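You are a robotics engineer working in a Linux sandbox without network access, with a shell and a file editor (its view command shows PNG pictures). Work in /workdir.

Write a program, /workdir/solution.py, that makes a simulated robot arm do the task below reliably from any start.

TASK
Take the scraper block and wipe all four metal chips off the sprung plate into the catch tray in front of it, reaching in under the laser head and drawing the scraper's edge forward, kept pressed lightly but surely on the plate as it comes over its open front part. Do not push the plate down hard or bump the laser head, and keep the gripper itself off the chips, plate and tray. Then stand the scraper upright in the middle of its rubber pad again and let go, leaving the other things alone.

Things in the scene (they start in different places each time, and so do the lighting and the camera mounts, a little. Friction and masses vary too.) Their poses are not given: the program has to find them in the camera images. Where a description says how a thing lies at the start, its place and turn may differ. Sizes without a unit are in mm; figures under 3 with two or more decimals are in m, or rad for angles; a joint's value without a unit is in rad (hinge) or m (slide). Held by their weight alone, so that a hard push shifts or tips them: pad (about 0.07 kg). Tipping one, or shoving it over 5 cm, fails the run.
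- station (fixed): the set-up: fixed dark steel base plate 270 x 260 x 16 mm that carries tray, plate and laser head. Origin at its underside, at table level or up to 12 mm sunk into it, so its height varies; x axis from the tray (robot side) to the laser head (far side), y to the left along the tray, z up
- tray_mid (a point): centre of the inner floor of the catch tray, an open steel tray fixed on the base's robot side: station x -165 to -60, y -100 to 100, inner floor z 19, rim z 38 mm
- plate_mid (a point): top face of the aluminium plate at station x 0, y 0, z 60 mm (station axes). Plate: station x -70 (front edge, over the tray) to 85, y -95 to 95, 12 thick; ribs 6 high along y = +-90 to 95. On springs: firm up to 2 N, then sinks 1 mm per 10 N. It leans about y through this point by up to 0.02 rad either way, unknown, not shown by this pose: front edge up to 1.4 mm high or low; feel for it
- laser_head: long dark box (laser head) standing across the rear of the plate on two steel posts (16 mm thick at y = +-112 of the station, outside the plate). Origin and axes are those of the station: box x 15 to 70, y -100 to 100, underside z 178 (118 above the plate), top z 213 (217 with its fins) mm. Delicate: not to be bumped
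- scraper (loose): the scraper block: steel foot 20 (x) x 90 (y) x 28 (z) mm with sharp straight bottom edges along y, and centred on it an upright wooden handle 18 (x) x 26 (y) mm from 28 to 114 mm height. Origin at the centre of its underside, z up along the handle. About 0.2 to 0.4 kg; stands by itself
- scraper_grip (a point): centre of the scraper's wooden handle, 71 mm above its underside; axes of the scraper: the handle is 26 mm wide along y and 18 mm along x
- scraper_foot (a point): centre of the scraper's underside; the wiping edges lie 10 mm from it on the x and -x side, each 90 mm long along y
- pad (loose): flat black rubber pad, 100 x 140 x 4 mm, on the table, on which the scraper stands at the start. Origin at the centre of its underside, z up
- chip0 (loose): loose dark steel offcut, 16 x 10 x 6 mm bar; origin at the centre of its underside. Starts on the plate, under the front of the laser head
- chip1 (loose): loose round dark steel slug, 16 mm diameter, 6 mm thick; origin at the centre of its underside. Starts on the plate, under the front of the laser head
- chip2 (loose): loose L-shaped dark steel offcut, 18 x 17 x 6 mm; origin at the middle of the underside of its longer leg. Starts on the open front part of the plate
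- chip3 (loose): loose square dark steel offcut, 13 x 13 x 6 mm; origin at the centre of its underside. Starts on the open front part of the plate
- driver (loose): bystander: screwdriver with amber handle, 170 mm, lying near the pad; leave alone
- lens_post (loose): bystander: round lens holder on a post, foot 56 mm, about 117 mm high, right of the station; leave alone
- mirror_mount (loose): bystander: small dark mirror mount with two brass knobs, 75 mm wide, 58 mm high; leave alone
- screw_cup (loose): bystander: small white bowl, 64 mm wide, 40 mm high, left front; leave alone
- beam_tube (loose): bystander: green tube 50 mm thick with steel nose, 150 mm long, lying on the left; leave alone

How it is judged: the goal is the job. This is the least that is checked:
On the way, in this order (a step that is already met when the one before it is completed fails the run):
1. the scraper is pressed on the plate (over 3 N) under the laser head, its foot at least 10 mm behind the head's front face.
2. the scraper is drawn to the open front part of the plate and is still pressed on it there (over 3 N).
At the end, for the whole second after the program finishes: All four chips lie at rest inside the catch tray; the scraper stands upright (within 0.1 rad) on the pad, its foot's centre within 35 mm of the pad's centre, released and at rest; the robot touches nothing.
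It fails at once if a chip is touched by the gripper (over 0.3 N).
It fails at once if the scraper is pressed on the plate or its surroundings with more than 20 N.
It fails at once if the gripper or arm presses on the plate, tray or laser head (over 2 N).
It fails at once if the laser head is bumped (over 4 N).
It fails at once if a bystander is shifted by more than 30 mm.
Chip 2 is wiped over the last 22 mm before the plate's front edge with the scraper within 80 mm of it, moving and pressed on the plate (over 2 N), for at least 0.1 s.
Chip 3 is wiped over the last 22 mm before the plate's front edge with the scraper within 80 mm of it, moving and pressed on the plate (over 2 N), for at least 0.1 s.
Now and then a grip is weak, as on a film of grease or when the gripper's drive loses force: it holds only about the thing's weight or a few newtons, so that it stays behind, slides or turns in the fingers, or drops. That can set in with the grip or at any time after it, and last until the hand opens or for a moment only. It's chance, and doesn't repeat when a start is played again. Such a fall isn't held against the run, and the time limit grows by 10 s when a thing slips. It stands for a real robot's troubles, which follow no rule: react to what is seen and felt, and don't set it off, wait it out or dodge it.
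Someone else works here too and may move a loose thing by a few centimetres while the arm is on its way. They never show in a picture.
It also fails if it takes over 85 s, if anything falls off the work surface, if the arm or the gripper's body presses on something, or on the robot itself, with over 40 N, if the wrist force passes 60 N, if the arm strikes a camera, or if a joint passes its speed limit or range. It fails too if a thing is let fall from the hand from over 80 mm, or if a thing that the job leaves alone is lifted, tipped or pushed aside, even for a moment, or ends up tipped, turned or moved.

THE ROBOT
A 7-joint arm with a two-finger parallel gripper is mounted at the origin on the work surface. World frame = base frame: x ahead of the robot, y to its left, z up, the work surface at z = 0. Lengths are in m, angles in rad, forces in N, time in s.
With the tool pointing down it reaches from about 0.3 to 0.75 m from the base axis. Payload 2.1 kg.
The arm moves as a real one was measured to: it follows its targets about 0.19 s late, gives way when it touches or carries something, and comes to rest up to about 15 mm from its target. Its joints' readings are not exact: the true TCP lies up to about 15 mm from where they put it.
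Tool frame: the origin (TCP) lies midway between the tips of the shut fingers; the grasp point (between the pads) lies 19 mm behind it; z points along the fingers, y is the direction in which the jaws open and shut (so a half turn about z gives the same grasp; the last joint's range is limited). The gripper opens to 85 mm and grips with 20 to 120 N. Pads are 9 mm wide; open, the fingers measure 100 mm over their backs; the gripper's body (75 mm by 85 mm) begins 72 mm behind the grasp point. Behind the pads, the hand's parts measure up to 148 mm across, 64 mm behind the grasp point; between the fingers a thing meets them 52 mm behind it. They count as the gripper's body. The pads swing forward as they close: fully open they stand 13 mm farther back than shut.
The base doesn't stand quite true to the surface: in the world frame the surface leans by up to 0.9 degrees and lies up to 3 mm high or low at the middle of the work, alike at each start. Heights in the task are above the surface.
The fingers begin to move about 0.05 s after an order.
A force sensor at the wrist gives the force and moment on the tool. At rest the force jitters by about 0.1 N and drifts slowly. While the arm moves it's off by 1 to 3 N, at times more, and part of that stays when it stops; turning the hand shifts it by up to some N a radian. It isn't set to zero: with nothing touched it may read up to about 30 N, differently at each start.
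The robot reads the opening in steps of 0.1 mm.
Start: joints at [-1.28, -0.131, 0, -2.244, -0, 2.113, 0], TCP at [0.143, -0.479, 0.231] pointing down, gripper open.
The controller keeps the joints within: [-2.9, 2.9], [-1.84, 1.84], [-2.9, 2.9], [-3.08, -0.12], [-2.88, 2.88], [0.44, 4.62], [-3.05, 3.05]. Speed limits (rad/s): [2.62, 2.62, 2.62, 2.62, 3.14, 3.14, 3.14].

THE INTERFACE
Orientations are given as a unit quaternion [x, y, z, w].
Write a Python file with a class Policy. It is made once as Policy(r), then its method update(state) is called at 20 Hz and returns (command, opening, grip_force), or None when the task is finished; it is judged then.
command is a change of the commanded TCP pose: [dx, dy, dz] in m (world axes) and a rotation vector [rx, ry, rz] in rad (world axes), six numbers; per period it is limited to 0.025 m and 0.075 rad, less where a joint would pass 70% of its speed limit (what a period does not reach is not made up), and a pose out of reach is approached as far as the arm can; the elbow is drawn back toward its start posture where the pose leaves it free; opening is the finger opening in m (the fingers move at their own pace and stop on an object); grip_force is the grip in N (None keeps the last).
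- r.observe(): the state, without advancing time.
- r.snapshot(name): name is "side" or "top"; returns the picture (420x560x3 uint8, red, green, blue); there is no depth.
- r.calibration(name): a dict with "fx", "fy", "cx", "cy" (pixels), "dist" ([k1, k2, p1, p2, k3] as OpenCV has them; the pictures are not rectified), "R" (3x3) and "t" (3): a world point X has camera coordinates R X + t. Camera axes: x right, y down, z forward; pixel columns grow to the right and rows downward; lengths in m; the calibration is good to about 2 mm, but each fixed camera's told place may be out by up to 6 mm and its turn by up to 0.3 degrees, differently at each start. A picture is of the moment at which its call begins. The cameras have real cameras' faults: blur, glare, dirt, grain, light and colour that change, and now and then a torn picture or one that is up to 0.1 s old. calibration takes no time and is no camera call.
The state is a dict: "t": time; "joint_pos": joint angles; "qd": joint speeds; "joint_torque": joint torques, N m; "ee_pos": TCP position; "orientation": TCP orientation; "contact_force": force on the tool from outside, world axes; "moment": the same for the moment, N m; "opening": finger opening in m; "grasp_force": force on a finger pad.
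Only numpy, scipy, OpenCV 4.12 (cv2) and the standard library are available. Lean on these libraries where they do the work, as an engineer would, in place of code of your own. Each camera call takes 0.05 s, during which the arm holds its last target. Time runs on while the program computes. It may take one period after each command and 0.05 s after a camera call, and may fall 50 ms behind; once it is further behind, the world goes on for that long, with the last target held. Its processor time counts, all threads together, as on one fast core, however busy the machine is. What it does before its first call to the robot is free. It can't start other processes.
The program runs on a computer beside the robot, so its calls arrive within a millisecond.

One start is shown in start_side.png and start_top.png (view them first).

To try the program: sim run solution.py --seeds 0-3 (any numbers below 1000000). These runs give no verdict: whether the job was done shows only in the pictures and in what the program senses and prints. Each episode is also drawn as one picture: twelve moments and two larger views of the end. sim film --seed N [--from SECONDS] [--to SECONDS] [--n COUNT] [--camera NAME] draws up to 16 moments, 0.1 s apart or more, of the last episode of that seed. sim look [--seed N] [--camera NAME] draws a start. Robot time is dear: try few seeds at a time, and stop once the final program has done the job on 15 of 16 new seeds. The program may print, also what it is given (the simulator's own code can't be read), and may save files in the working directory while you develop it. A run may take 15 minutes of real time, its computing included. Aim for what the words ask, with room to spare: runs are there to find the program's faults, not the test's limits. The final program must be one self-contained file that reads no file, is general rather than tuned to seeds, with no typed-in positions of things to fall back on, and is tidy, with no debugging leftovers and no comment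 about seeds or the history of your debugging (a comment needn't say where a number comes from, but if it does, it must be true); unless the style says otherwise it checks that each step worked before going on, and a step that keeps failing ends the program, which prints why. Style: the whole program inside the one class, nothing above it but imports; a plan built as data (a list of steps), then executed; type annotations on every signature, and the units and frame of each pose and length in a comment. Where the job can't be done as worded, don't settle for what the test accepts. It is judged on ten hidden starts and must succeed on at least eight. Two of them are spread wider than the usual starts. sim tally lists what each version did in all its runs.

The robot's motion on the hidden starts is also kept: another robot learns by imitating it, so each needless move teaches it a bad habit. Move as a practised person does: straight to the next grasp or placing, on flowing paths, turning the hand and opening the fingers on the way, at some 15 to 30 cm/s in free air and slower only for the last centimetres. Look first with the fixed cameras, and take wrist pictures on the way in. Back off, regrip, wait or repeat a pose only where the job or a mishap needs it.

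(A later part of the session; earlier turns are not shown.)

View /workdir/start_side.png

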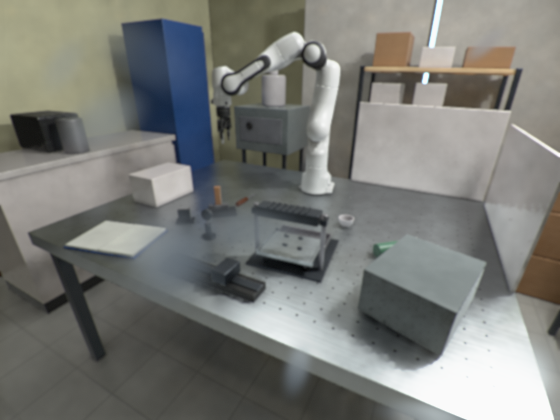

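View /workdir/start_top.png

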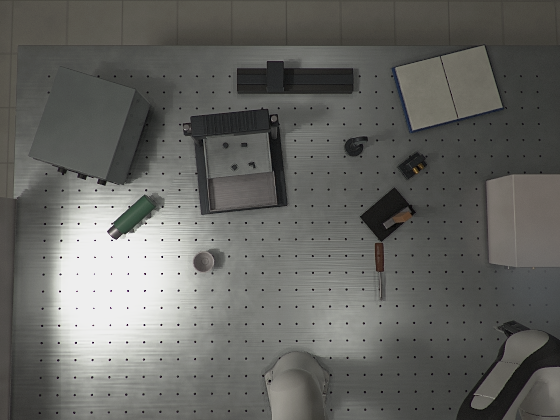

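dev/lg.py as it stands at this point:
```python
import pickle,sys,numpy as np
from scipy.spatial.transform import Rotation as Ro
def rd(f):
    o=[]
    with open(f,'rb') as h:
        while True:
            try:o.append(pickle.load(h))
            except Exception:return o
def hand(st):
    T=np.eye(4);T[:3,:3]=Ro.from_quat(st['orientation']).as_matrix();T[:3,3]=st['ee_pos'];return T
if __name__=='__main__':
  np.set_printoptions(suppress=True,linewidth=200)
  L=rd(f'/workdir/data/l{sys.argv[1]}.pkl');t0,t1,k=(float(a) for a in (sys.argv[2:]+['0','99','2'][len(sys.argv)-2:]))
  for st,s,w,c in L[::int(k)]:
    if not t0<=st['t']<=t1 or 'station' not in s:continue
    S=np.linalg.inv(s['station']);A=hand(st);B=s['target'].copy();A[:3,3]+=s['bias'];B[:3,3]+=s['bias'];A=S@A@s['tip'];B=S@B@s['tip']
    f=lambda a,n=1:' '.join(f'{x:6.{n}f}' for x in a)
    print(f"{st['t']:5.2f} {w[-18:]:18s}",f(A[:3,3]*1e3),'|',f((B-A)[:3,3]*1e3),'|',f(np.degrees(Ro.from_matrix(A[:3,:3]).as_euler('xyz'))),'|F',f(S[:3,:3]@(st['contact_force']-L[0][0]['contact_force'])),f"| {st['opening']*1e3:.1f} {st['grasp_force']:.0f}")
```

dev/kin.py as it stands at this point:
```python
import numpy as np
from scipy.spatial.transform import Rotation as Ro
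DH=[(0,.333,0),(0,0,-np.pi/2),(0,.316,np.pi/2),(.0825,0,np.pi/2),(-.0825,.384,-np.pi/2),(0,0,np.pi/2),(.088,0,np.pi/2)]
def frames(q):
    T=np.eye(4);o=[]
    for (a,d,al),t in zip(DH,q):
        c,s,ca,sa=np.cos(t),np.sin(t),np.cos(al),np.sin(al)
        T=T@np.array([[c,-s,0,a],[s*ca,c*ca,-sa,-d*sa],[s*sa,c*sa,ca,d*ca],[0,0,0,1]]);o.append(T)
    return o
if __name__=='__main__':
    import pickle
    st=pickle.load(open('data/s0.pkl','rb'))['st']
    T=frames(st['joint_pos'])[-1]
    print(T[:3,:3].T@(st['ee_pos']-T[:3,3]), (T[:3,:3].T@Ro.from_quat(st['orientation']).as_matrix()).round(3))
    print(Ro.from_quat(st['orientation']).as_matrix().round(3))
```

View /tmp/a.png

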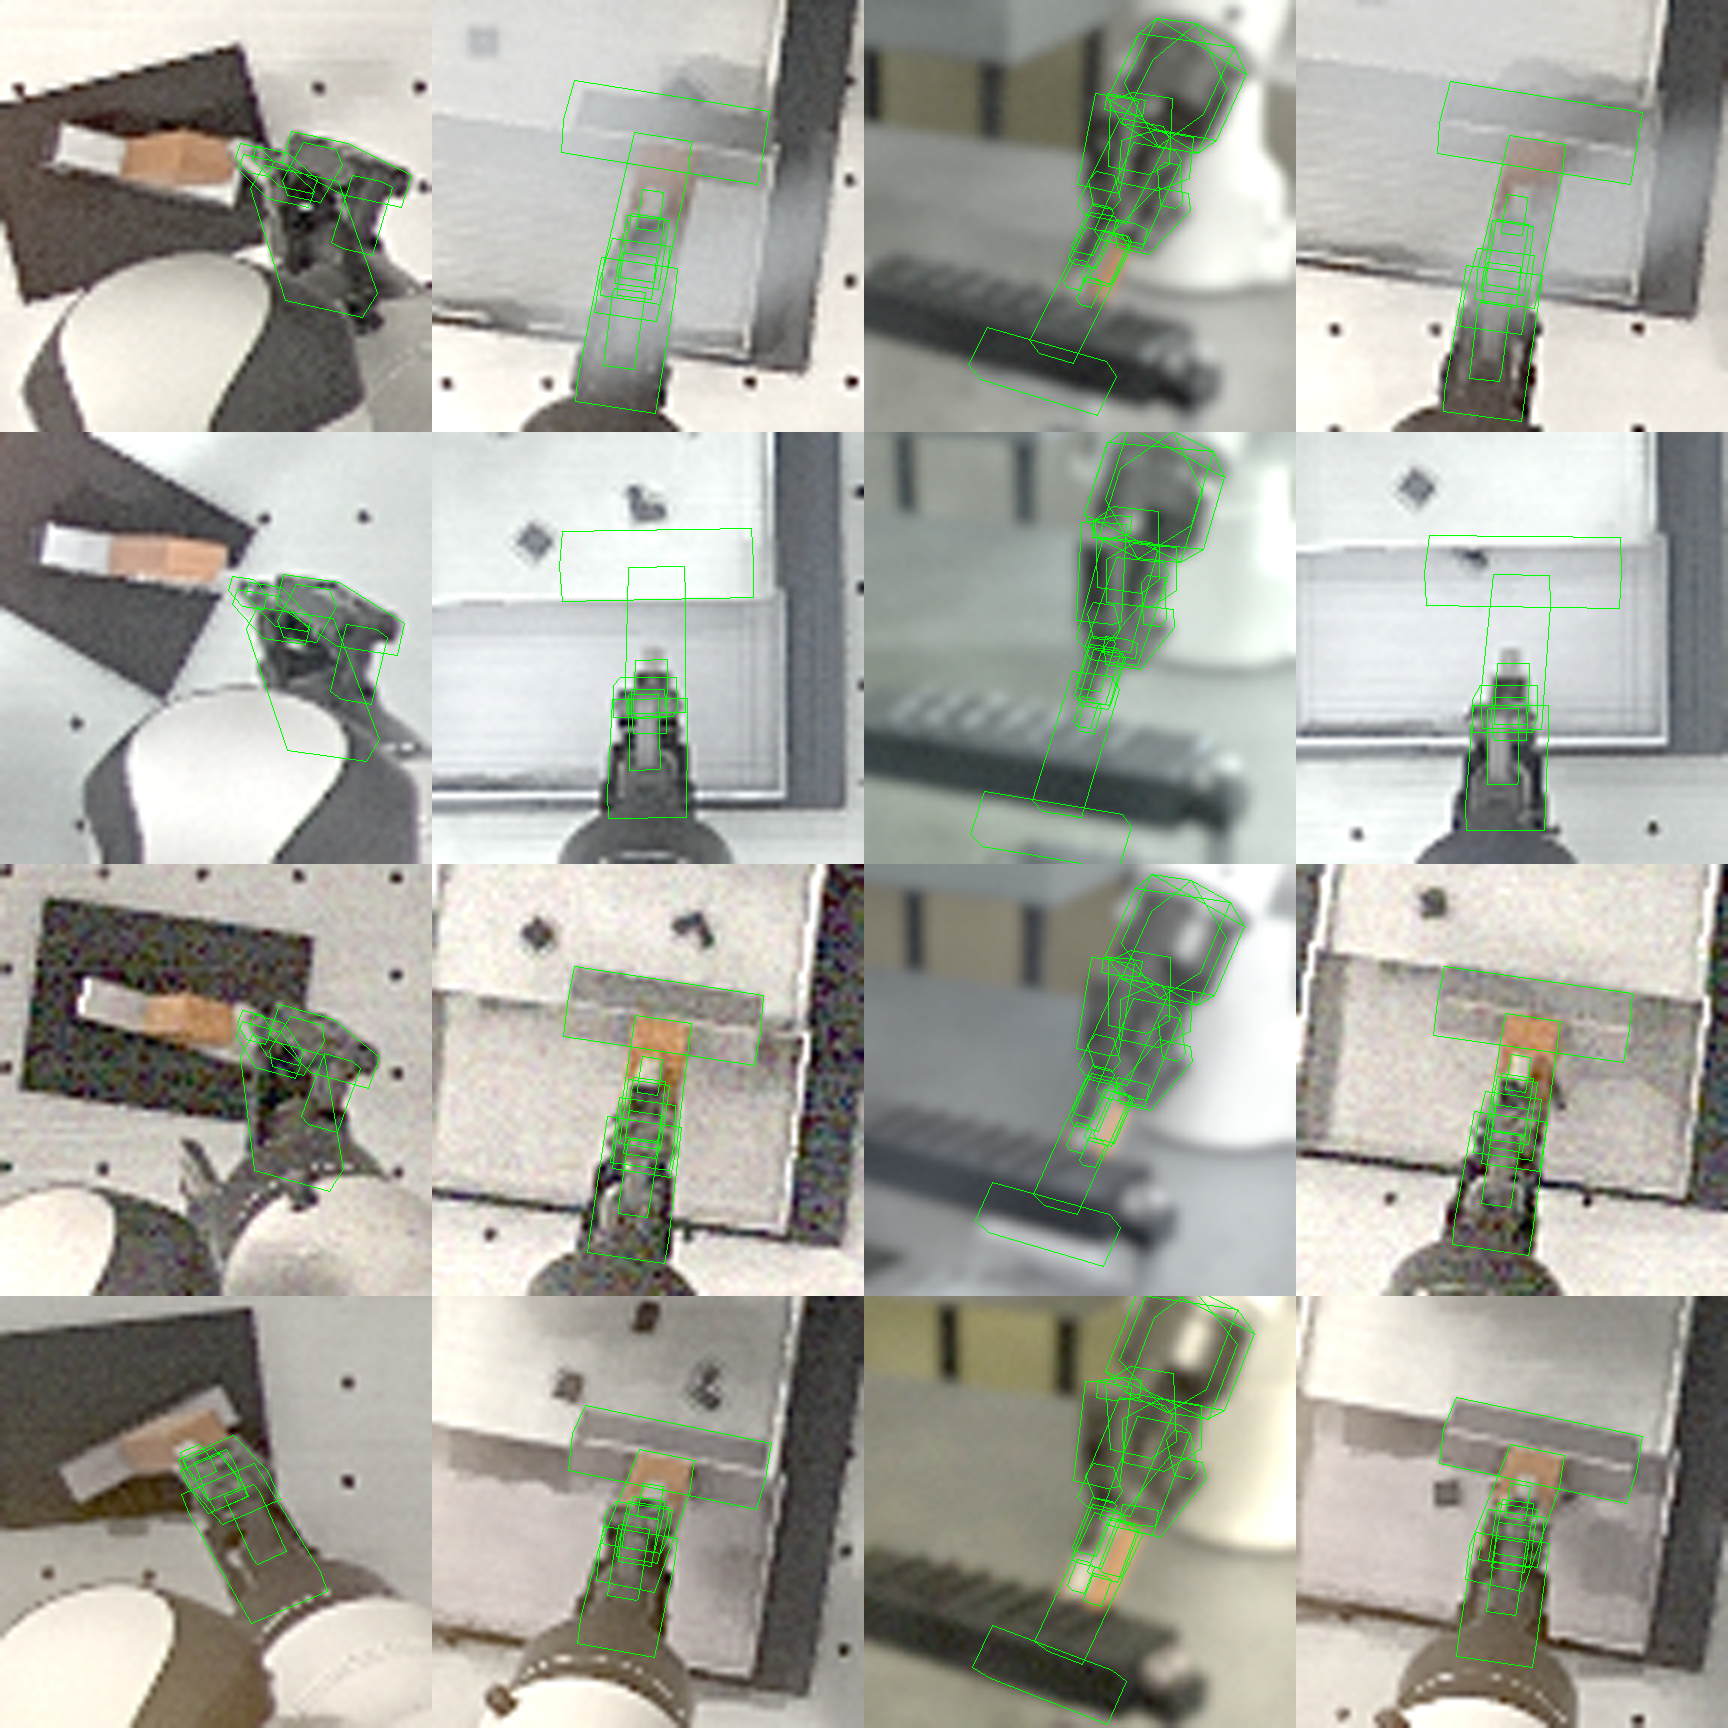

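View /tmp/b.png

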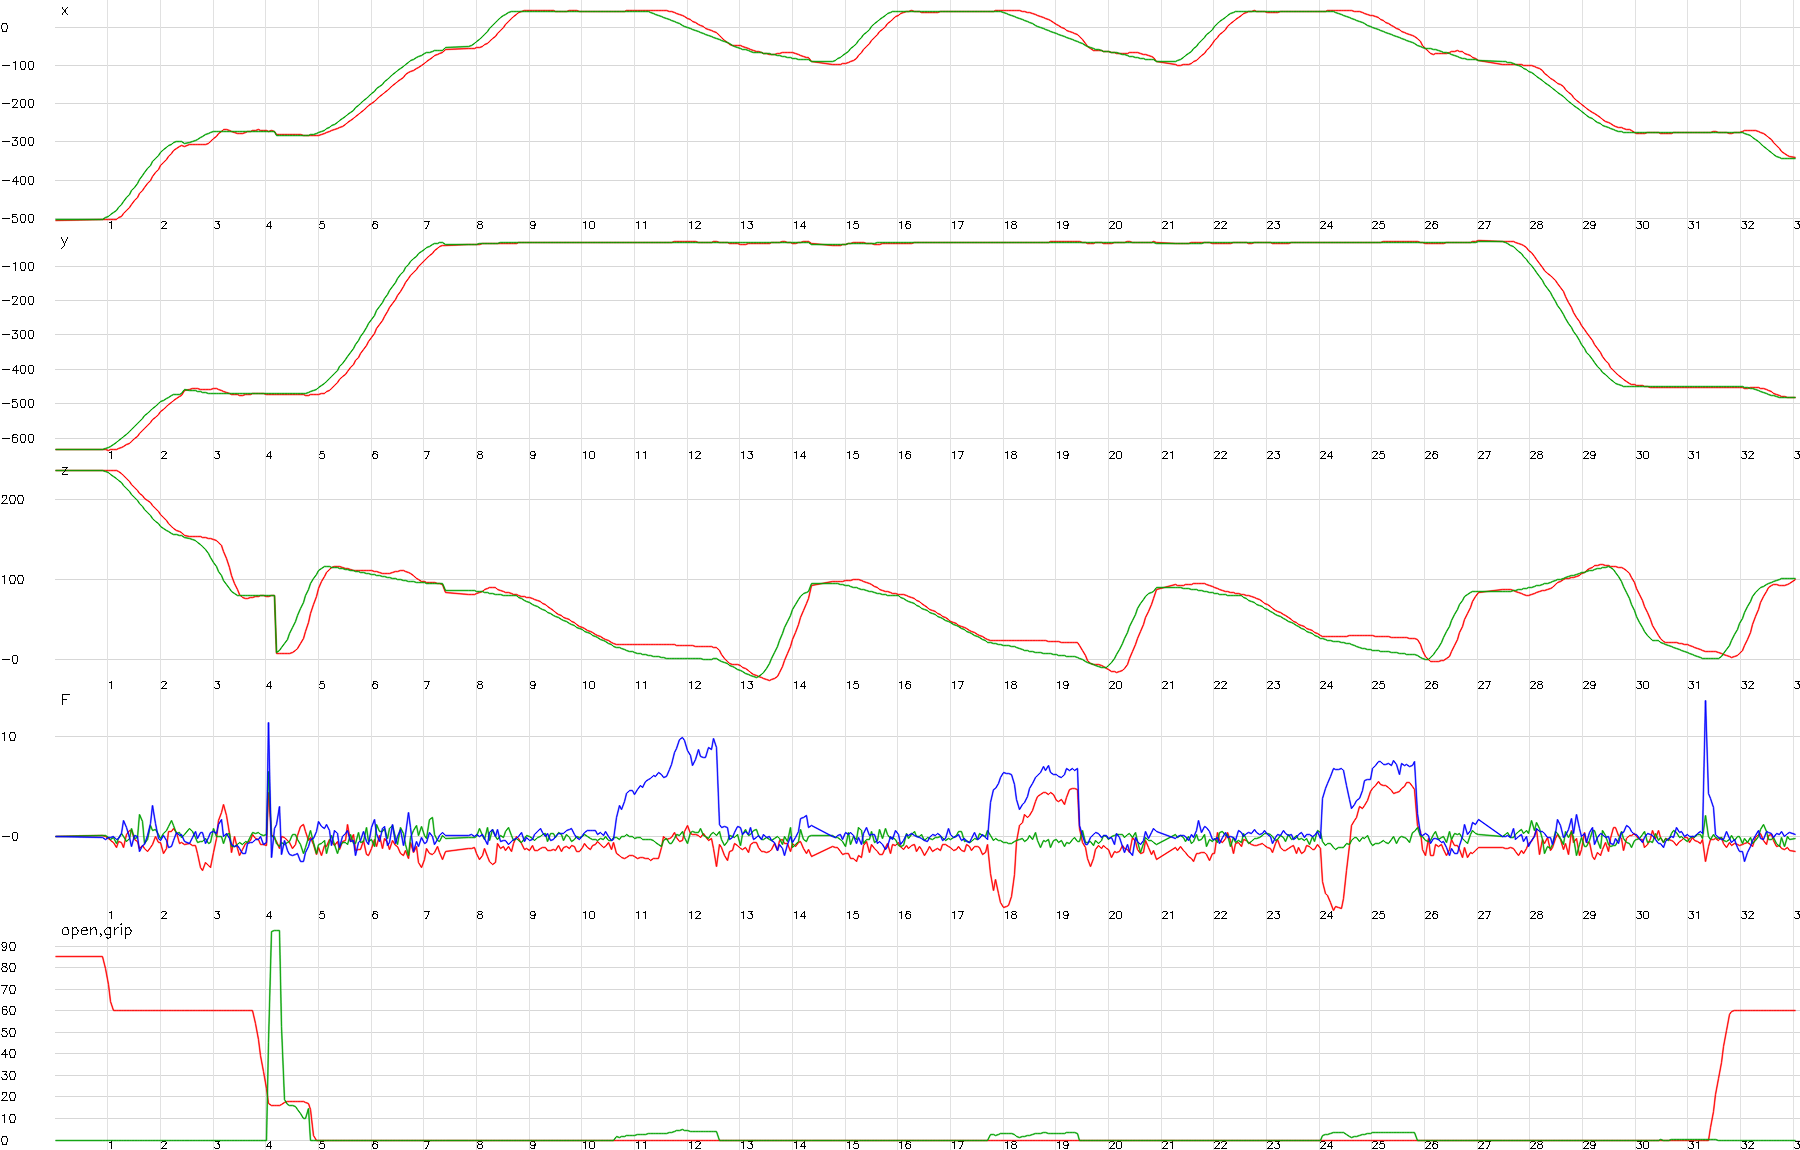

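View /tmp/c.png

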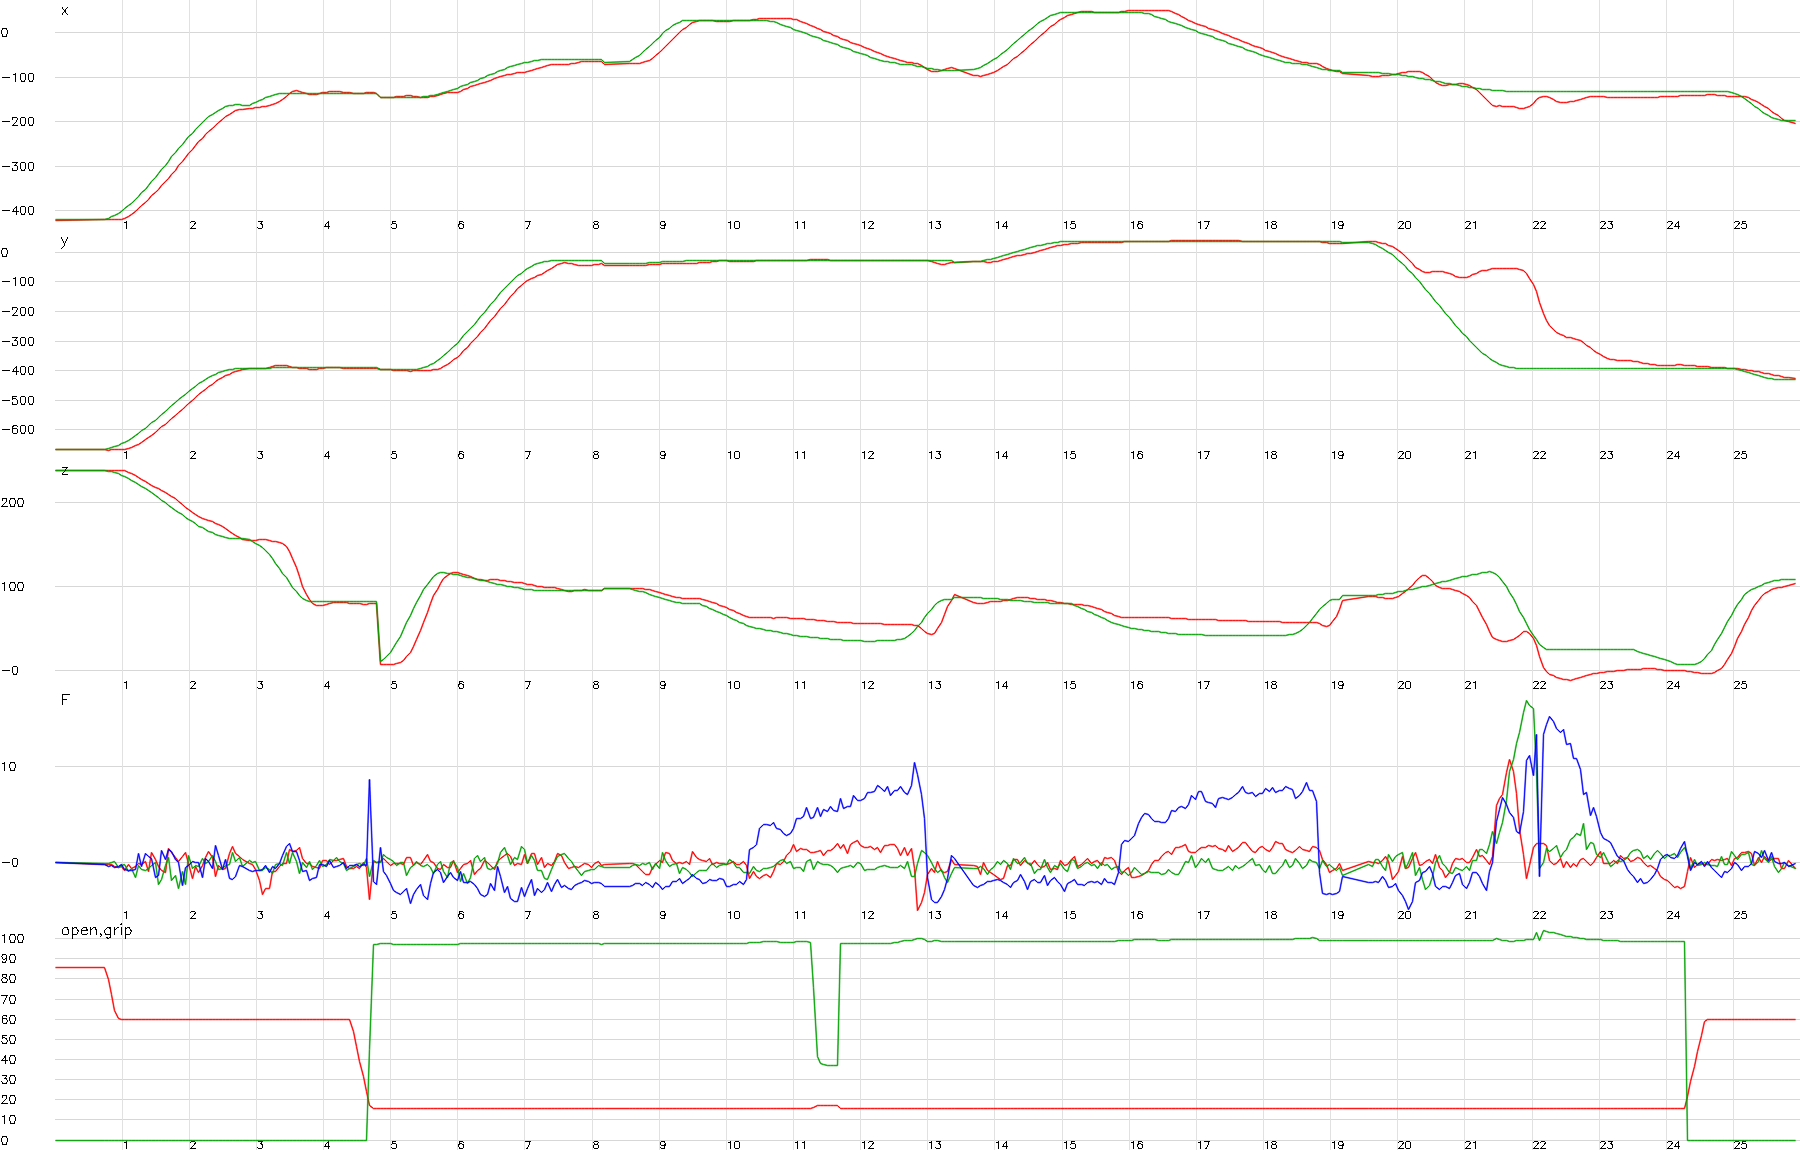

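```bash
cd /workdir/dev; python3 -c "
from lg import *
np.set_printoptions(suppress=True,linewidth=200,precision=2)
for st,s,w,c in rd('../data/l3.pkl')[::3]:
  if 5<st['t']<23 and not 9.5<st['t']<12.5 and not 15<st['t']<18.5: print(round(st['t'],2),st['joint_pos'],st['qd'],c[:3]*1e3,w)
"; python3 lg.py 1 3.8 5.2 1; python3 lg.py 3 12.4 13.6 1
```

```text
5.09 [-0.62  0.2   0.14 -2.28 -0.06  2.48  0.64] [ 0.03 -0.04 -0.04 -0.   -0.   -0.    0.  ] [-0.15  0.33  8.44] carry/glide
5.24 [-0.62  0.19  0.13 -2.28 -0.05  2.48  0.64] [ 0.02 -0.2  -0.03  0.    0.04 -0.13 -0.01] [-0.77  0.91  9.84] carry/glide
5.39 [-0.61  0.14  0.13 -2.28 -0.04  2.43  0.63] [ 0.03 -0.38 -0.02  0.07  0.1  -0.51 -0.07] [0.85 0.65 8.16] carry/glide
5.54 [-0.61  0.08  0.12 -2.26 -0.03  2.35  0.62] [ 0.04 -0.38 -0.03  0.13  0.1  -0.46 -0.04] [1.14 4.55 4.49] carry/glide
5.69 [-0.6   0.03  0.12 -2.25 -0.01  2.3   0.62] [ 0.07 -0.32 -0.   -0.01  0.19 -0.16  0.  ] [1.3  7.89 1.61] carry/glide
5.84 [-0.58 -0.01  0.12 -2.26  0.03  2.29  0.63] [ 0.16 -0.23 -0.   -0.13  0.27 -0.    0.13] [ 1.62  9.84 -1.18] carry/glide
5.99 [-0.56 -0.04  0.13 -2.29  0.07  2.31  0.67] [ 0.22 -0.25  0.07 -0.39  0.3   0.36  0.39] [ 3.04 10.63 -0.51] carry/glide
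6.14 [-0.52 -0.08  0.14 -2.37  0.12  2.4   0.73] [ 0.27 -0.28  0.16 -0.58  0.35  0.78  0.51] [ 2.13 11.67 -0.14] carry/glide
6.29 [-0.48 -0.13  0.17 -2.46  0.18  2.52  0.82] [ 0.31 -0.3   0.2  -0.59  0.38  0.78  0.6 ] [ 3.12 12.09 -0.67] carry/glide
6.44 [-0.43 -0.17  0.21 -2.54  0.23  2.64  0.91] [ 0.33 -0.26  0.27 -0.55  0.34  0.86  0.72] [ 3.57 12.7  -1.73] carry/glide
6.59 [-0.38 -0.2   0.26 -2.62  0.27  2.78  1.04] [ 0.29 -0.11  0.41 -0.48  0.17  1.    0.94] [ 3.48 12.35 -2.01] carry/glide
6.74 [-0.35 -0.2   0.34 -2.69  0.28  2.93  1.2 ] [-0.    0.01  0.73 -0.39 -0.    0.98  1.21] [ 3.91 10.81 -1.64] carry/glide
6.89 [-0.4  -0.2   0.49 -2.73  0.23  3.07  1.41] [-0.82  0.05  1.4  -0.22 -0.63  0.76  1.56] [ 4.03  8.61 -1.86] carry/glide
7.04 [-0.58 -0.19  0.73 -2.75  0.14  3.15  1.62] [-1.46 -0.    1.73 -0.02 -0.49  0.44  1.11] [ 3.63  9.3  -1.59] carry/glide
7.19 [-0.81 -0.19  0.99 -2.75  0.09  3.22  1.75] [-1.57 -0.04  1.77  0.01 -0.13  0.43  0.71] [ 2.38  8.42 -0.83] carry/glide
7.34 [-1.03 -0.21  1.25 -2.74  0.09  3.28  1.85] [-1.3  -0.21  1.65  0.1   0.    0.31  0.69] [ 0.56  2.13 -0.82] carry/glide
7.49 [-1.17 -0.26  1.45 -2.73  0.09  3.3   1.95] [-0.58 -0.35  0.88  0.09 -0.    0.03  0.54] [ 0.62 -1.46  0.07] carry/settle
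7.64 [-1.23 -0.3   1.53 -2.72  0.09  3.3   2.01] [-0.22 -0.26  0.27  0.   -0.03  0.02  0.25] [1.03 1.17 0.46] carry/settle
7.79 [-1.26 -0.33  1.55 -2.72  0.07  3.31  2.03] [-0.17 -0.07  0.08  0.   -0.15  0.1   0.14] [ 0.07  2.53 -0.36] carry/settle
7.94 [-1.28 -0.33  1.56 -2.72  0.05  3.32  2.05] [-0.1  -0.    0.07  0.02 -0.14  0.04  0.14] [ 0.2   1.35 -0.1 ] carry/settle
8.09 [-1.29 -0.33  1.57 -2.72  0.03  3.32  2.07] [-0.03  0.    0.08  0.03 -0.11 -0.    0.16] [ 0.36 -0.43  0.08] carry/settle
8.55 [-1.3  -0.33  1.59 -2.71  0.    3.33  2.11] [-0.01  0.    0.   -0.   -0.    0.   -0.  ] [ 2.13  0.01 -0.56] wipe/glide
8.7 [-1.31 -0.33  1.59 -2.71 -0.01  3.33  2.12] [-0.2  -0.    0.17  0.05 -0.12  0.05  0.08] [ 6.22 -0.28 -1.13] wipe/glide
8.85 [-1.38 -0.33  1.65 -2.69 -0.03  3.34  2.13] [-0.79 -0.    0.66  0.22 -0.27  0.1   0.15] [ 7.87 -0.89 -1.45] wipe/glide
9.0 [-1.54 -0.33  1.78 -2.64 -0.09  3.35  2.16] [-1.31  0.    1.04  0.39 -0.43  0.07  0.2 ] [ 7.47 -0.48 -1.37] wipe/glide
9.15 [-1.76 -0.33  1.95 -2.58 -0.16  3.36  2.19] [-1.5  -0.    1.17  0.47 -0.54  0.04  0.23] [ 5.85  0.25 -1.18] wipe/glide
9.3 [-1.97 -0.33  2.12 -2.51 -0.24  3.37  2.23] [-1.3  -0.    1.02  0.42 -0.54  0.01  0.26] [ 3.29  0.52 -1.14] wipe/glide
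9.45 [-2.13 -0.34  2.25 -2.45 -0.31  3.37  2.27] [-0.83 -0.04  0.65  0.3  -0.4  -0.    0.23] [-0.43  0.64 -0.88] wipe/glide
12.6 [-1.73 -0.46  1.89 -2.66 -0.49  3.56  2.57] [ 0.2   0.   -0.15 -0.11  0.04  0.01  0.  ] [-1.06  0.01  0.81] wipe
12.75 [-1.7  -0.46  1.87 -2.68 -0.49  3.56  2.57] [ 0.08 -0.   -0.03 -0.08  0.07  0.05  0.  ] [-0.82 -0.    2.12] wipe/glide
12.9 [-1.7  -0.46  1.87 -2.69 -0.48  3.58  2.57] [ 0.05 -0.01  0.04 -0.18 -0.    0.04  0.02] [ 0.33 -0.13  7.78] wipe/glide
13.05 [-1.67 -0.46  1.85 -2.72 -0.48  3.57  2.57] [ 0.46 -0.   -0.42 -0.15  0.   -0.19  0.  ] [0.75 1.38 8.72] wipe/glide
13.2 [-1.56 -0.46  1.74 -2.73 -0.48  3.53  2.57] [ 0.94  0.11 -0.96 -0.03  0.   -0.32 -0.  ] [-1.94  2.03  1.43] wipe/glide
13.35 [-1.42 -0.43  1.6  -2.73 -0.48  3.48  2.56] [ 0.82  0.28 -0.76 -0.01 -0.   -0.29 -0.12] [-1.29 -1.15 -3.24] wipe/settle
13.73 [-1.35 -0.36  1.55 -2.76 -0.48  3.46  2.52] [-0.    0.06 -0.   -0.04  0.02  0.   -0.05] [3.89 0.51 1.04] wipe/glide
13.88 [-1.36 -0.35  1.55 -2.76 -0.46  3.46  2.5 ] [-0.15  0.    0.14  0.07  0.17 -0.01 -0.13] [ 4.98  2.4  -0.54] wipe/glide
14.03 [-1.41 -0.35  1.61 -2.74 -0.44  3.46  2.49] [-0.53 -0.04  0.56  0.23  0.11  0.   -0.04] [ 6.08  2.02 -0.53] wipe/glide
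14.18 [-1.51 -0.37  1.71 -2.7  -0.43  3.47  2.49] [-0.69 -0.16  0.7   0.3   0.07  0.16 -0.  ] [ 6.57  1.73 -1.14] wipe/glide
14.33 [-1.61 -0.4   1.81 -2.65 -0.42  3.5   2.49] [-0.68 -0.27  0.64  0.33  0.05  0.21  0.03] [ 6.9   2.6  -1.49] wipe/glide
14.48 [-1.71 -0.45  1.9  -2.6  -0.41  3.52  2.51] [-0.59 -0.35  0.55  0.38  0.    0.15  0.2 ] [ 6.91  3.03 -0.95] wipe/glide
14.63 [-1.79 -0.5   1.97 -2.54 -0.41  3.55  2.54] [-0.47 -0.39  0.44  0.41  0.    0.14  0.25] [ 5.89  2.22 -0.68] wipe/glide
14.78 [-1.85 -0.56  2.03 -2.48 -0.41  3.57  2.58] [-0.35 -0.39  0.31  0.4  -0.    0.13  0.23] [ 4.23  1.53 -0.44] wipe/glide
14.93 [-1.89 -0.62  2.07 -2.42 -0.41  3.58  2.61] [-0.25 -0.34  0.19  0.34  0.    0.11  0.2 ] [ 2.14  1.13 -0.01] wipe/glide
18.53 [-1.54 -0.78  1.9  -2.66 -0.33  3.76  2.78] [ 0.13 -0.   -0.05 -0.1   0.04  0.    0.01] [-0.52  0.04  1.11] wipe/glide
18.68 [-1.53 -0.79  1.9  -2.67 -0.32  3.77  2.78] [ 0.02 -0.04  0.   -0.05  0.04  0.09  0.  ] [-2.15  0.4   4.44] wipe/glide
18.83 [-1.52 -0.79  1.89 -2.68 -0.32  3.77  2.78] [ 0.13  0.   -0.02 -0.14 -0.04 -0.01  0.06] [-1.74  0.42  6.9 ] wipe/glide
18.98 [-1.48 -0.79  1.87 -2.71 -0.32  3.76  2.78] [ 0.49  0.08 -0.37 -0.24 -0.   -0.18 -0.  ] [0.7  1.29 5.4 ] wipe/glide
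19.13 [-1.4  -0.76  1.8  -2.74 -0.32  3.72  2.78] [ 0.52  0.25 -0.52 -0.09 -0.08 -0.26  0.  ] [ 0.05 -0.36 -2.15] wipe/settle
19.62 [-1.35 -0.68  1.74 -2.75 -0.34  3.68  2.76] [-0.    0.01  0.   -0.01 -0.01  0.   -0.02] [ 0.38 -3.21  0.68] put_back/glide
19.77 [-1.35 -0.68  1.74 -2.76 -0.34  3.68  2.74] [-0.1   0.   -0.   -0.01 -0.1  -0.   -0.14] [-0.62 -6.25  1.58] put_back/glide
19.92 [-1.38 -0.67  1.73 -2.76 -0.38  3.68  2.72] [-0.2   0.19 -0.22 -0.02 -0.46  0.01 -0.24] [-1.78 -8.41  1.89] put_back/glide
20.07 [-1.41 -0.61  1.67 -2.76 -0.48  3.68  2.67] [-0.21  0.61 -0.56 -0.04 -0.8  -0.14 -0.47] [-2.8  -9.57  0.41] put_back/glide
20.22 [-1.42 -0.49  1.54 -2.77 -0.62  3.62  2.58] [ 0.19  1.05 -1.19  0.01 -1.13 -0.57 -0.61] [-3.23 -9.34 -0.99] put_back/glide
20.37 [-1.34 -0.32  1.32 -2.75 -0.85  3.54  2.55] [ 0.73  1.13 -1.6   0.22 -1.84 -0.49  0.25] [ -2.08 -15.48  -0.9 ] put_back/glide
20.52 [-1.25 -0.17  1.14 -2.7  -1.15  3.48  2.67] [ 0.45  0.82 -0.85  0.39 -2.12 -0.33  1.26] [ -0.05 -24.35   4.07] put_back/glide
20.67 [-1.14 -0.07  0.97 -2.64 -1.44  3.45  2.86] [ 1.13  0.47 -1.46  0.35 -1.45 -0.08  0.91] [ -1.36 -26.5    3.36] put_back/glide
20.82 [-0.94 -0.02  0.73 -2.6  -1.58  3.44  2.94] [ 1.52  0.25 -1.77  0.2  -0.58  0.    0.26] [ -3.36 -27.33   3.54] put_back/glide
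20.97 [-0.69  0.01  0.46 -2.58 -1.64  3.45  2.96] [ 1.7   0.19 -1.8   0.1  -0.17  0.04  0.13] [ -3.51 -30.62   5.12] put_back/glide
21.12 [-0.44  0.05  0.19 -2.57 -1.64  3.49  2.98] [ 1.72  0.35 -1.81  0.03  0.    0.48  0.11] [ -1.7  -37.07   6.94] put_back/glide
21.27 [-0.18  0.11 -0.09 -2.57 -1.64  3.58  2.99] [ 1.66  0.56 -1.84  0.07  0.    0.67  0.08] [  0.99 -38.6   10.9 ] put_back/glide
21.42 [ 0.06  0.21 -0.36 -2.55 -1.64  3.7   3.  ] [ 1.61  0.71 -1.82  0.13  0.07  1.    0.07] [  2.49 -37.89  10.76] put_back/glide
21.57 [ 0.29  0.32 -0.63 -2.51 -1.61  3.87  3.01] [ 1.53  0.87 -1.79  0.31  0.2   1.32  0.08] [ -0.36 -34.86   3.22] put_back/glide
21.72 [ 0.51  0.49 -0.89 -2.46 -1.57  4.1   3.02] [ 1.2   1.26 -1.51  0.41  0.18  1.68  0.04] [  0.5  -31.28  -2.49] put_back/glide
21.87 [ 0.64  0.68 -1.08 -2.38 -1.56  4.35  3.03] [ 0.54  1.26 -1.03  0.58 -0.05  1.46 -0.03] [  1.29 -26.43  -8.19] put_back/glide
22.02 [ 0.65  0.85 -1.19 -2.26 -1.61  4.46  3.03] [-0.3   1.02 -0.46  1.04 -0.35  0.17  0.05] [ -2.03 -12.6   -3.53] put_back/glide
22.17 [ 0.56  1.01 -1.25 -2.09 -1.68  4.44  3.03] [-0.85  1.13 -0.26  1.11 -0.24  0.47 -0.  ] [0.74 3.87 4.75] put_back/glide
22.32 [ 0.44  1.13 -1.26 -1.94 -1.72  4.54  3.03] [-0.72  0.54  0.02  0.85 -0.33  0.64 -0.  ] [ 3.3  -4.17  2.43] put_back/glide
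22.47 [ 0.37  1.19 -1.26 -1.84 -1.77  4.59  3.03] [-0.22  0.2  -0.    0.49 -0.22  0.1   0.  ] [ 1.89 -6.21  3.04] put_back/settle
22.62 [ 0.35  1.2  -1.26 -1.78 -1.8   4.59  3.03] [-0.05  0.08 -0.04  0.39 -0.23 -0.01 -0.  ] [ 0.23 -7.56  2.64] put_back/settle
22.77 [ 0.34  1.22 -1.27 -1.72 -1.83  4.59  3.03] [-0.2   0.1  -0.11  0.42 -0.17 -0.    0.  ] [-0.11 -3.9   1.85] put_back/settle
22.92 [ 0.29  1.23 -1.28 -1.65 -1.85  4.6   3.03] [-0.36  0.12 -0.04  0.42 -0.11  0.06  0.  ] [ 0.49 -0.32  1.94] put_back/settle
 3.81 grasp              -269.0 -469.7   79.0 |   -4.5   -1.8    1.6 |  179.7    0.5 -100.8 |F   -0.2    0.3   -0.3 | 54.1 0
 3.86 grasp              -268.6 -469.6   79.5 |   -4.9   -1.9    1.1 |  179.8    0.4 -100.8 |F   -0.3    0.4   -0.3 | 46.6 0
 3.91 grasp              -268.9 -470.3   79.8 |   -4.6   -1.2    0.8 |  179.8    0.3 -100.8 |F   -0.8    0.2   -0.1 | 39.1 0
 3.96 grasp              -269.8 -471.3   79.8 |   -3.7   -0.2    0.8 |  179.8    0.3 -101.0 |F   -0.8    0.1   -0.8 | 31.6 0
 4.01 grasp              -271.0 -472.6   79.7 |   -2.5    1.1    0.9 |  179.7    0.3 -101.1 |F   -0.9    0.2   -0.6 | 24.1 0
 4.06 grasp              -271.8 -473.8   79.6 |   -1.7    2.3    0.9 |  179.8    0.2 -101.3 |F    4.3    6.6   11.3 | 17.1 45
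 4.11 grasp              -271.1 -474.6   80.3 |   -2.5    3.1    0.2 |  179.9    0.1 -101.3 |F    0.2   -0.0   -2.2 | 15.9 97
 4.16 grasp              -271.5 -474.5   80.0 |   -2.1    3.0    0.6 |  179.9    0.1 -101.3 |F   -0.3   -0.0    0.7 | 15.9 97
 4.21 carry/glide        -281.3 -472.4    8.0 |   -2.0    2.8    1.3 |    0.0    0.1  -11.2 |F   -0.5   -0.8    1.2 | 15.9 97
 4.26 carry/glide        -281.2 -472.4    8.0 |   -2.2    2.7    3.6 |    0.0    0.1  -11.2 |F   -1.2   -1.1    3.0 | 15.9 98
 4.31 carry/glide        -281.4 -472.3    8.0 |   -2.0    2.7    7.3 |   -0.0    0.1  -11.2 |F    0.0   -0.6   -1.8 | 16.7 53
 4.36 carry/glide        -281.7 -472.1    7.8 |   -1.7    2.5   12.3 |   -0.0    0.1  -11.2 |F   -0.1   -0.8   -0.4 | 17.5 19
 4.41 carry/glide        -281.7 -472.1    7.9 |   -1.7    2.4   18.0 |   -0.0    0.1  -11.2 |F   -0.4   -0.7   -1.4 | 17.7 17
 4.46 carry/glide        -281.5 -472.1    8.2 |   -1.9    2.5   24.3 |   -0.1    0.1  -11.1 |F   -0.7   -0.5   -1.8 | 17.7 16
 4.51 carry/glide        -281.2 -472.5    9.3 |   -2.2    2.9   30.6 |   -0.2    0.0  -11.1 |F   -1.2    0.2   -2.0 | 17.7 16
 4.56 carry/glide        -280.9 -473.1   11.2 |   -2.5    3.5   36.4 |   -0.3   -0.1  -11.1 |F   -0.9    0.1   -1.8 | 17.7 16
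 4.61 carry/glide        -281.1 -473.5   14.6 |   -2.3    3.9   41.1 |   -0.4   -0.1  -11.1 |F    0.0   -0.4   -1.8 | 17.7 14
 4.66 carry/glide        -281.5 -474.1   19.8 |   -1.9    4.5   44.2 |   -0.6   -0.1  -11.1 |F    1.0   -0.8   -2.5 | 17.7 12
 4.71 carry/glide        -281.9 -474.7   27.0 |   -1.5    5.0   45.3 |   -0.8   -0.1  -11.0 |F    1.2   -1.7   -2.5 | 17.7 10
 4.76 carry/glide        -282.2 -474.9   36.0 |   -0.9    5.8   44.3 |   -0.9   -0.1  -11.0 |F    0.5   -1.1   -1.7 | 17.5 10
 4.81 carry/glide        -282.8 -474.8   46.3 |    0.4    7.1   41.6 |   -0.9    0.0  -10.9 |F   -0.4   -0.2   -1.0 | 17.0 15
 4.86 carry/glide        -283.6 -474.4   57.3 |    2.4    9.0   37.8 |   -0.9    0.2  -10.9 |F   -0.2    0.6   -0.3 | 14.1 0
 4.91 carry/glide        -284.0 -474.1   68.5 |    4.3   11.8   32.9 |   -0.9    0.1  -10.9 |F   -0.8   -0.6   -0.2 | 2.2 0
 4.96 carry/glide        -283.6 -473.8   79.4 |    6.0   15.4   27.5 |   -0.9   -0.0  -10.9 |F   -1.8   -1.7    0.4 | 0.0 0
 5.01 carry/glide        -282.6 -473.1   89.2 |    7.4   19.4   22.2 |   -0.9   -0.3  -10.9 |F   -1.1   -0.9    1.5 | 0.0 0
 5.06 carry/glide        -281.1 -471.5   97.4 |    8.6   23.2   17.2 |   -0.9   -0.7  -10.8 |F   -1.9   -0.7    0.9 | 0.0 0
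 5.11 carry/glide        -278.9 -468.9  104.2 |    9.6   26.8   12.3 |   -0.9   -1.1  -10.8 |F   -0.9   -0.4    0.7 | 0.0 0
 5.16 carry/glide        -276.0 -465.5  109.5 |   10.1   30.1    7.2 |   -0.8   -1.5  -10.7 |F   -1.0   -1.7    1.2 | 0.0 0
12.40 wipe                -53.3  -26.2   55.6 |  -11.9   -2.8  -19.7 |    0.4  -40.3    0.0 |F    1.8   -0.1    7.9 | 15.9 98
12.45 wipe                -56.0  -26.2   55.5 |  -10.8   -2.8  -19.5 |    0.4  -40.3   -0.0 |F    2.0   -0.2    7.0 | 15.9 98
12.50 wipe                -58.4  -26.3   55.4 |   -9.7   -2.7  -19.0 |    0.4  -40.2   -0.0 |F    1.9   -0.2    7.5 | 15.9 98
12.55 wipe                -60.6  -26.4   55.3 |   -8.6   -2.6  -18.4 |    0.4  -40.2   -0.1 |F    1.6   -0.3    7.5 | 15.9 98
12.60 wipe                -62.6  -26.5   55.3 |   -7.7   -2.5  -17.5 |    0.4  -40.2   -0.1 |F    0.8   -0.2    7.9 | 15.9 99
12.65 wipe/glide          -64.4  -26.6   55.2 |   -6.2   -2.4  -16.7 |    0.4  -40.2   -0.1 |F    1.6   -0.3    7.3 | 15.9 99
12.70 wipe/glide          -65.9  -26.9   55.2 |   -5.3   -2.1  -14.6 |    0.3  -40.2   -0.1 |F    0.8    0.3    7.0 | 15.9 99
12.75 wipe/glide          -67.5  -27.0   55.0 |   -4.7   -2.0  -11.2 |    0.3  -40.1   -0.1 |F    1.7   -1.2    8.0 | 15.9 99
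12.80 wipe/glide          -68.6  -26.4   54.5 |   -4.9   -2.6   -6.5 |    0.6  -40.2   -0.3 |F   -0.3   -1.5   10.3 | 15.9 100
12.85 wipe/glide          -70.1  -26.3   53.4 |   -4.8   -2.7   -0.7 |    0.8  -40.2   -0.4 |F   -4.8   -0.7    9.2 | 15.9 100
12.90 wipe/glide          -74.3  -26.4   50.0 |   -2.2   -2.6    7.8 |    0.8  -39.9   -0.3 |F   -4.2    0.7    7.1 | 15.9 100
12.95 wipe/glide          -79.3  -27.2   46.4 |    1.1   -1.8   16.7 |    0.6  -39.5   -0.1 |F   -3.2    0.6    4.6 | 15.9 100
13.00 wipe/glide          -83.6  -27.9   44.1 |    3.8   -1.1   24.3 |    0.4  -39.2    0.0 |F   -1.3    0.6   -1.5 | 15.9 99
13.05 wipe/glide          -87.0  -30.6   43.0 |    5.6    1.6   30.2 |   -0.1  -38.9    0.2 |F   -0.6   -0.1   -3.8 | 15.9 99
13.10 wipe/glide          -88.3  -34.4   44.8 |    5.6    5.4   32.8 |   -0.8  -39.0    0.3 |F   -0.9   -0.7   -4.1 | 15.9 99
13.15 wipe/glide          -87.4  -37.8   49.9 |    3.6    8.8   31.3 |   -1.4  -39.3    0.4 |F    0.3   -1.0   -4.1 | 15.9 99
13.20 wipe/glide          -85.1  -39.8   57.7 |    0.5   10.8   25.9 |   -1.7  -39.8    0.3 |F   -0.8   -0.8   -3.5 | 15.9 99
13.25 wipe/glide          -82.3  -39.8   67.1 |   -2.7   10.8   17.8 |   -1.8  -40.4    0.1 |F   -0.8   -1.6   -2.8 | 15.9 99
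13.30 wipe/glide          -80.1  -38.0   76.5 |   -4.9    9.0    8.5 |   -1.7  -40.9   -0.0 |F   -0.6   -2.1   -1.6 | 15.9 99
13.35 wipe/settle         -79.2  -34.9   84.1 |   -5.8    5.9    0.9 |   -1.4  -41.2   -0.1 |F    0.5   -1.1    0.7 | 15.9 99
13.40 wipe/glide          -79.3  -35.5   90.8 |   -4.5    2.6   -3.8 |   -3.8  -41.2   -0.2 |F   -0.1   -0.5    0.4 | 15.9 99
```

```bash
cd /workdir/dev; cat > ik.py <<'E'
from lg import *
from kin import frames
import cv2
Q0=np.array([-1.28,-.131,0,-2.244,0,2.113,0]);LO=np.array([-2.9,-1.84,-2.9,-3.08,-2.88,.44,-3.05]);HI=np.array([2.9,1.84,2.9,-.12,2.88,4.62,3.05]);VM=np.array([2.62]*4+[3.14]*3)
def fk(q):
    F=np.array(frames(q));T=F[-1].copy();T[:3,3]+=T[:3,2]*.298426
    z=F[:,:3,2];return T,np.vstack([np.cross(z,T[:3,3]-F[:,:3,3]).T,z.T])
def rv(R): return cv2.Rodrigues(R)[0].ravel()
def step(q,c,k,its,lam,w=1,cap=9):
    T,J=fk(q);G=T.copy();G[:3,3]+=c[:3];G[:3,:3]=cv2.Rodrigues(c[3:])[0]@T[:3,:3];q1=q.copy()
    W=np.array([1,1,1,w,w,w])
    for i in range(its+2):
        T,J=fk(q1);e=np.r_[G[:3,3]-T[:3,3],rv(G[:3,:3]@T[:3,:3].T)]*W;J=J*W[:,None]
        P=J.T@np.linalg.inv(J@J.T+lam**2*np.eye(6))
        d=P@e
        if i<its: n=(np.eye(7)-np.linalg.pinv(J)@J)@(Q0-q1)*k;d+=n/max(1,abs(n).max()/cap)
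        q1=np.clip(q1+d,LO,HI)
    d=q1-q;s=max(1,(abs(d)/(.7*VM*.05)).max())
    return q+d/s,s
def sim(L,*a):
    q=L[0][0]['joint_pos'].copy();o=[]
    for st,s,w,c in L:
        o.append(q)
        if c is not None:
            c=c.copy();c[:3]/=max(1,np.linalg.norm(c[:3])/.025);c[3:]/=max(1,np.linalg.norm(c[3:])/.075);q,_=step(q,c,*a)
    return np.array(o)
if __name__=='__main__':
  np.set_printoptions(suppress=True,linewidth=200,precision=2)
  Ls=[rd(f'../data/l{i}.pkl') for i in (0,2,3)]
  for k in(0,.003,.01,.02,.05,.1):
   for lam in(.003,.03):
    print(k,lam,[np.abs(sim(L,k,1,lam)[:-4]-np.array([l[0]['joint_pos'] for l in L])[4:]).mean().round(3) for L in Ls])
  for L in Ls[:2]:
    for l in L[::20]: print(round(l[0]['t'],1),l[0]['joint_pos'],l[2])
E
OMP_NUM_THREADS=1 python3 ik.py
```

```text
0 0.003 [np.float64(0.614), np.float64(0.616), np.float64(0.493)]
0 0.03 [np.float64(0.614), np.float64(0.61), np.float64(0.495)]
0.003 0.003 [np.float64(0.607), np.float64(0.593), np.float64(0.675)]
0.003 0.03 [np.float64(0.608), np.float64(0.593), np.float64(0.666)]
0.01 0.003 [np.float64(0.605), np.float64(0.578), np.float64(0.651)]
0.01 0.03 [np.float64(0.606), np.float64(0.579), np.float64(0.657)]
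0.02 0.003 [np.float64(0.604), np.float64(0.576), np.float64(0.645)]
0.02 0.03 [np.float64(0.604), np.float64(0.577), np.float64(0.458)]
0.05 0.003 [np.float64(0.601), np.float64(0.573), np.float64(0.639)]
0.05 0.03 [np.float64(0.601), np.float64(0.574), np.float64(0.45)]
0.1 0.003 [np.float64(0.593), np.float64(0.566), np.float64(0.472)]
0.1 0.03 [np.float64(0.598), np.float64(0.569), np.float64(0.447)]
0.0 [-1.28 -0.13  0.   -2.24  0.    2.11  0.  ] grasp/glide
2.0 [-1.16 -0.17  0.1  -2.39  0.22  2.27  0.28] grasp/glide
3.0 [-0.87 -0.08  0.22 -2.53  0.62  2.69  0.63] grasp/glide
4.0 [-0.78  0.28  0.18 -2.17 -0.06  2.43  1.26] grasp/settle
5.0 [-0.72  0.27  0.13 -2.18 -0.06  2.44  1.27] carry/glide
6.0 [-0.67  0.03  0.11 -2.19  0.02  2.27  1.24] carry/glide
7.0 [-0.3  -0.36  0.35 -2.93  0.36  3.14  1.46] carry/glide
8.1 [-1.09 -0.2   1.69 -2.94  0.72  3.69  1.64] carry/settle
9.4 [-1.64 -0.39  2.01 -2.79  0.25  3.7   1.99] wipe/glide
10.4 [-1.81 -0.63  2.05 -2.65 -0.11  3.73  2.38] wipe
11.4 [-1.66 -0.7   1.94 -2.73 -0.18  3.78  2.52] wipe
12.4 [-1.43 -0.72  1.82 -2.89 -0.17  3.8   2.6 ] wipe
13.4 [-1.13 -0.72  1.64 -3.03 -0.15  3.72  2.63] wipe/settle
14.9 [-1.09 -0.69  1.58 -3.03 -0.17  3.71  2.62] wipe/glide
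15.9 [-1.5  -0.69  1.86 -2.65 -0.25  3.6   2.63] wipe/glide
16.9 [-1.61 -0.77  1.95 -2.54 -0.28  3.6   2.71] wipe
17.9 [-1.49 -0.78  1.89 -2.63 -0.28  3.62  2.76] wipe
18.9 [-1.26 -0.79  1.8  -2.79 -0.22  3.63  2.8 ] wipe
19.9 [-0.99 -0.78  1.66 -2.9  -0.19  3.54  2.83] wipe/settle
21.2 [-0.81 -0.49  1.04 -2.96 -0.49  3.42  2.58] put_back/glide
22.2 [ 0.28 -0.37 -0.64 -2.68 -0.29  2.66  1.67] put_back/glide
23.2 [ 0.1   0.17 -0.69 -2.18  0.19  2.28  1.09] put_back/glide
24.2 [-0.15  0.25 -0.46 -2.18  0.24  2.38  1.05] put_back
25.2 [-0.29  0.28 -0.31 -2.18  0.19  2.42  1.07] put_back/glide
26.2 [-0.43  0.04 -0.28 -2.22  0.06  2.25  1.08] put_back/glide
0.0 [-1.28 -0.13  0.   -2.24 -0.    2.11  0.  ] grasp/glide
2.0 [-1.18 -0.29  0.09 -2.49  0.19  2.22  0.24] grasp/glide
3.0 [-0.77 -0.44  0.29 -2.84  0.67  2.66  0.75] grasp/glide
4.0 [-0.87 -0.07  0.48 -2.49  0.05  2.45  1.42] grasp/glide
5.0 [-0.75  0.05  0.35 -2.5  -0.03  2.54  1.48] grasp
6.0 [-0.64 -0.13  0.25 -2.46  0.03  2.35  1.43] carry/glide
7.0 [-0.29 -0.41  0.55 -3.01  0.34  3.24  1.65] carry/glide
8.3 [-1.04 -0.21  1.54 -2.96  0.56  3.66  1.67] wipe/glide
9.3 [-1.8  -0.44  2.02 -2.69 -0.05  3.62  2.15] wipe
10.3 [-1.7  -0.53  1.91 -2.74 -0.19  3.69  2.35] wipe
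11.3 [-1.43 -0.56  1.73 -2.9  -0.19  3.72  2.42] wipe
12.3 [-1.05 -0.56  1.42 -3.02 -0.21  3.59  2.45] wipe/glide
13.5 [-1.34 -0.53  1.64 -2.86 -0.2   3.63  2.41] wipe/glide
14.5 [-1.64 -0.76  1.91 -2.66 -0.19  3.73  2.57] wipe
15.5 [-1.64 -0.81  1.92 -2.66 -0.21  3.78  2.63] wipe
16.5 [-1.41 -0.82  1.83 -2.84 -0.17  3.79  2.67] wipe
17.5 [-1.2  -0.83  1.78 -2.98 -0.11  3.79  2.72] wipe/glide
18.8 [-0.98 -0.77  1.48 -3.06 -0.26  3.67  2.72] put_back/glide
19.8 [ 0.12 -0.44 -0.3  -2.91 -0.63  2.94  2.21] put_back/glide
20.8 [ 0.38 -0.01 -0.75 -2.57  0.11  2.65  1.38] put_back/settle
21.8 [ 0.14  0.03 -0.54 -2.5   0.15  2.54  1.32] put_back
22.8 [-0.04  0.06 -0.37 -2.48  0.17  2.53  1.3 ] put_back/glide
23.8 [-0.23 -0.25 -0.31 -2.54 -0.01  2.28  1.33] put_back/glide
```

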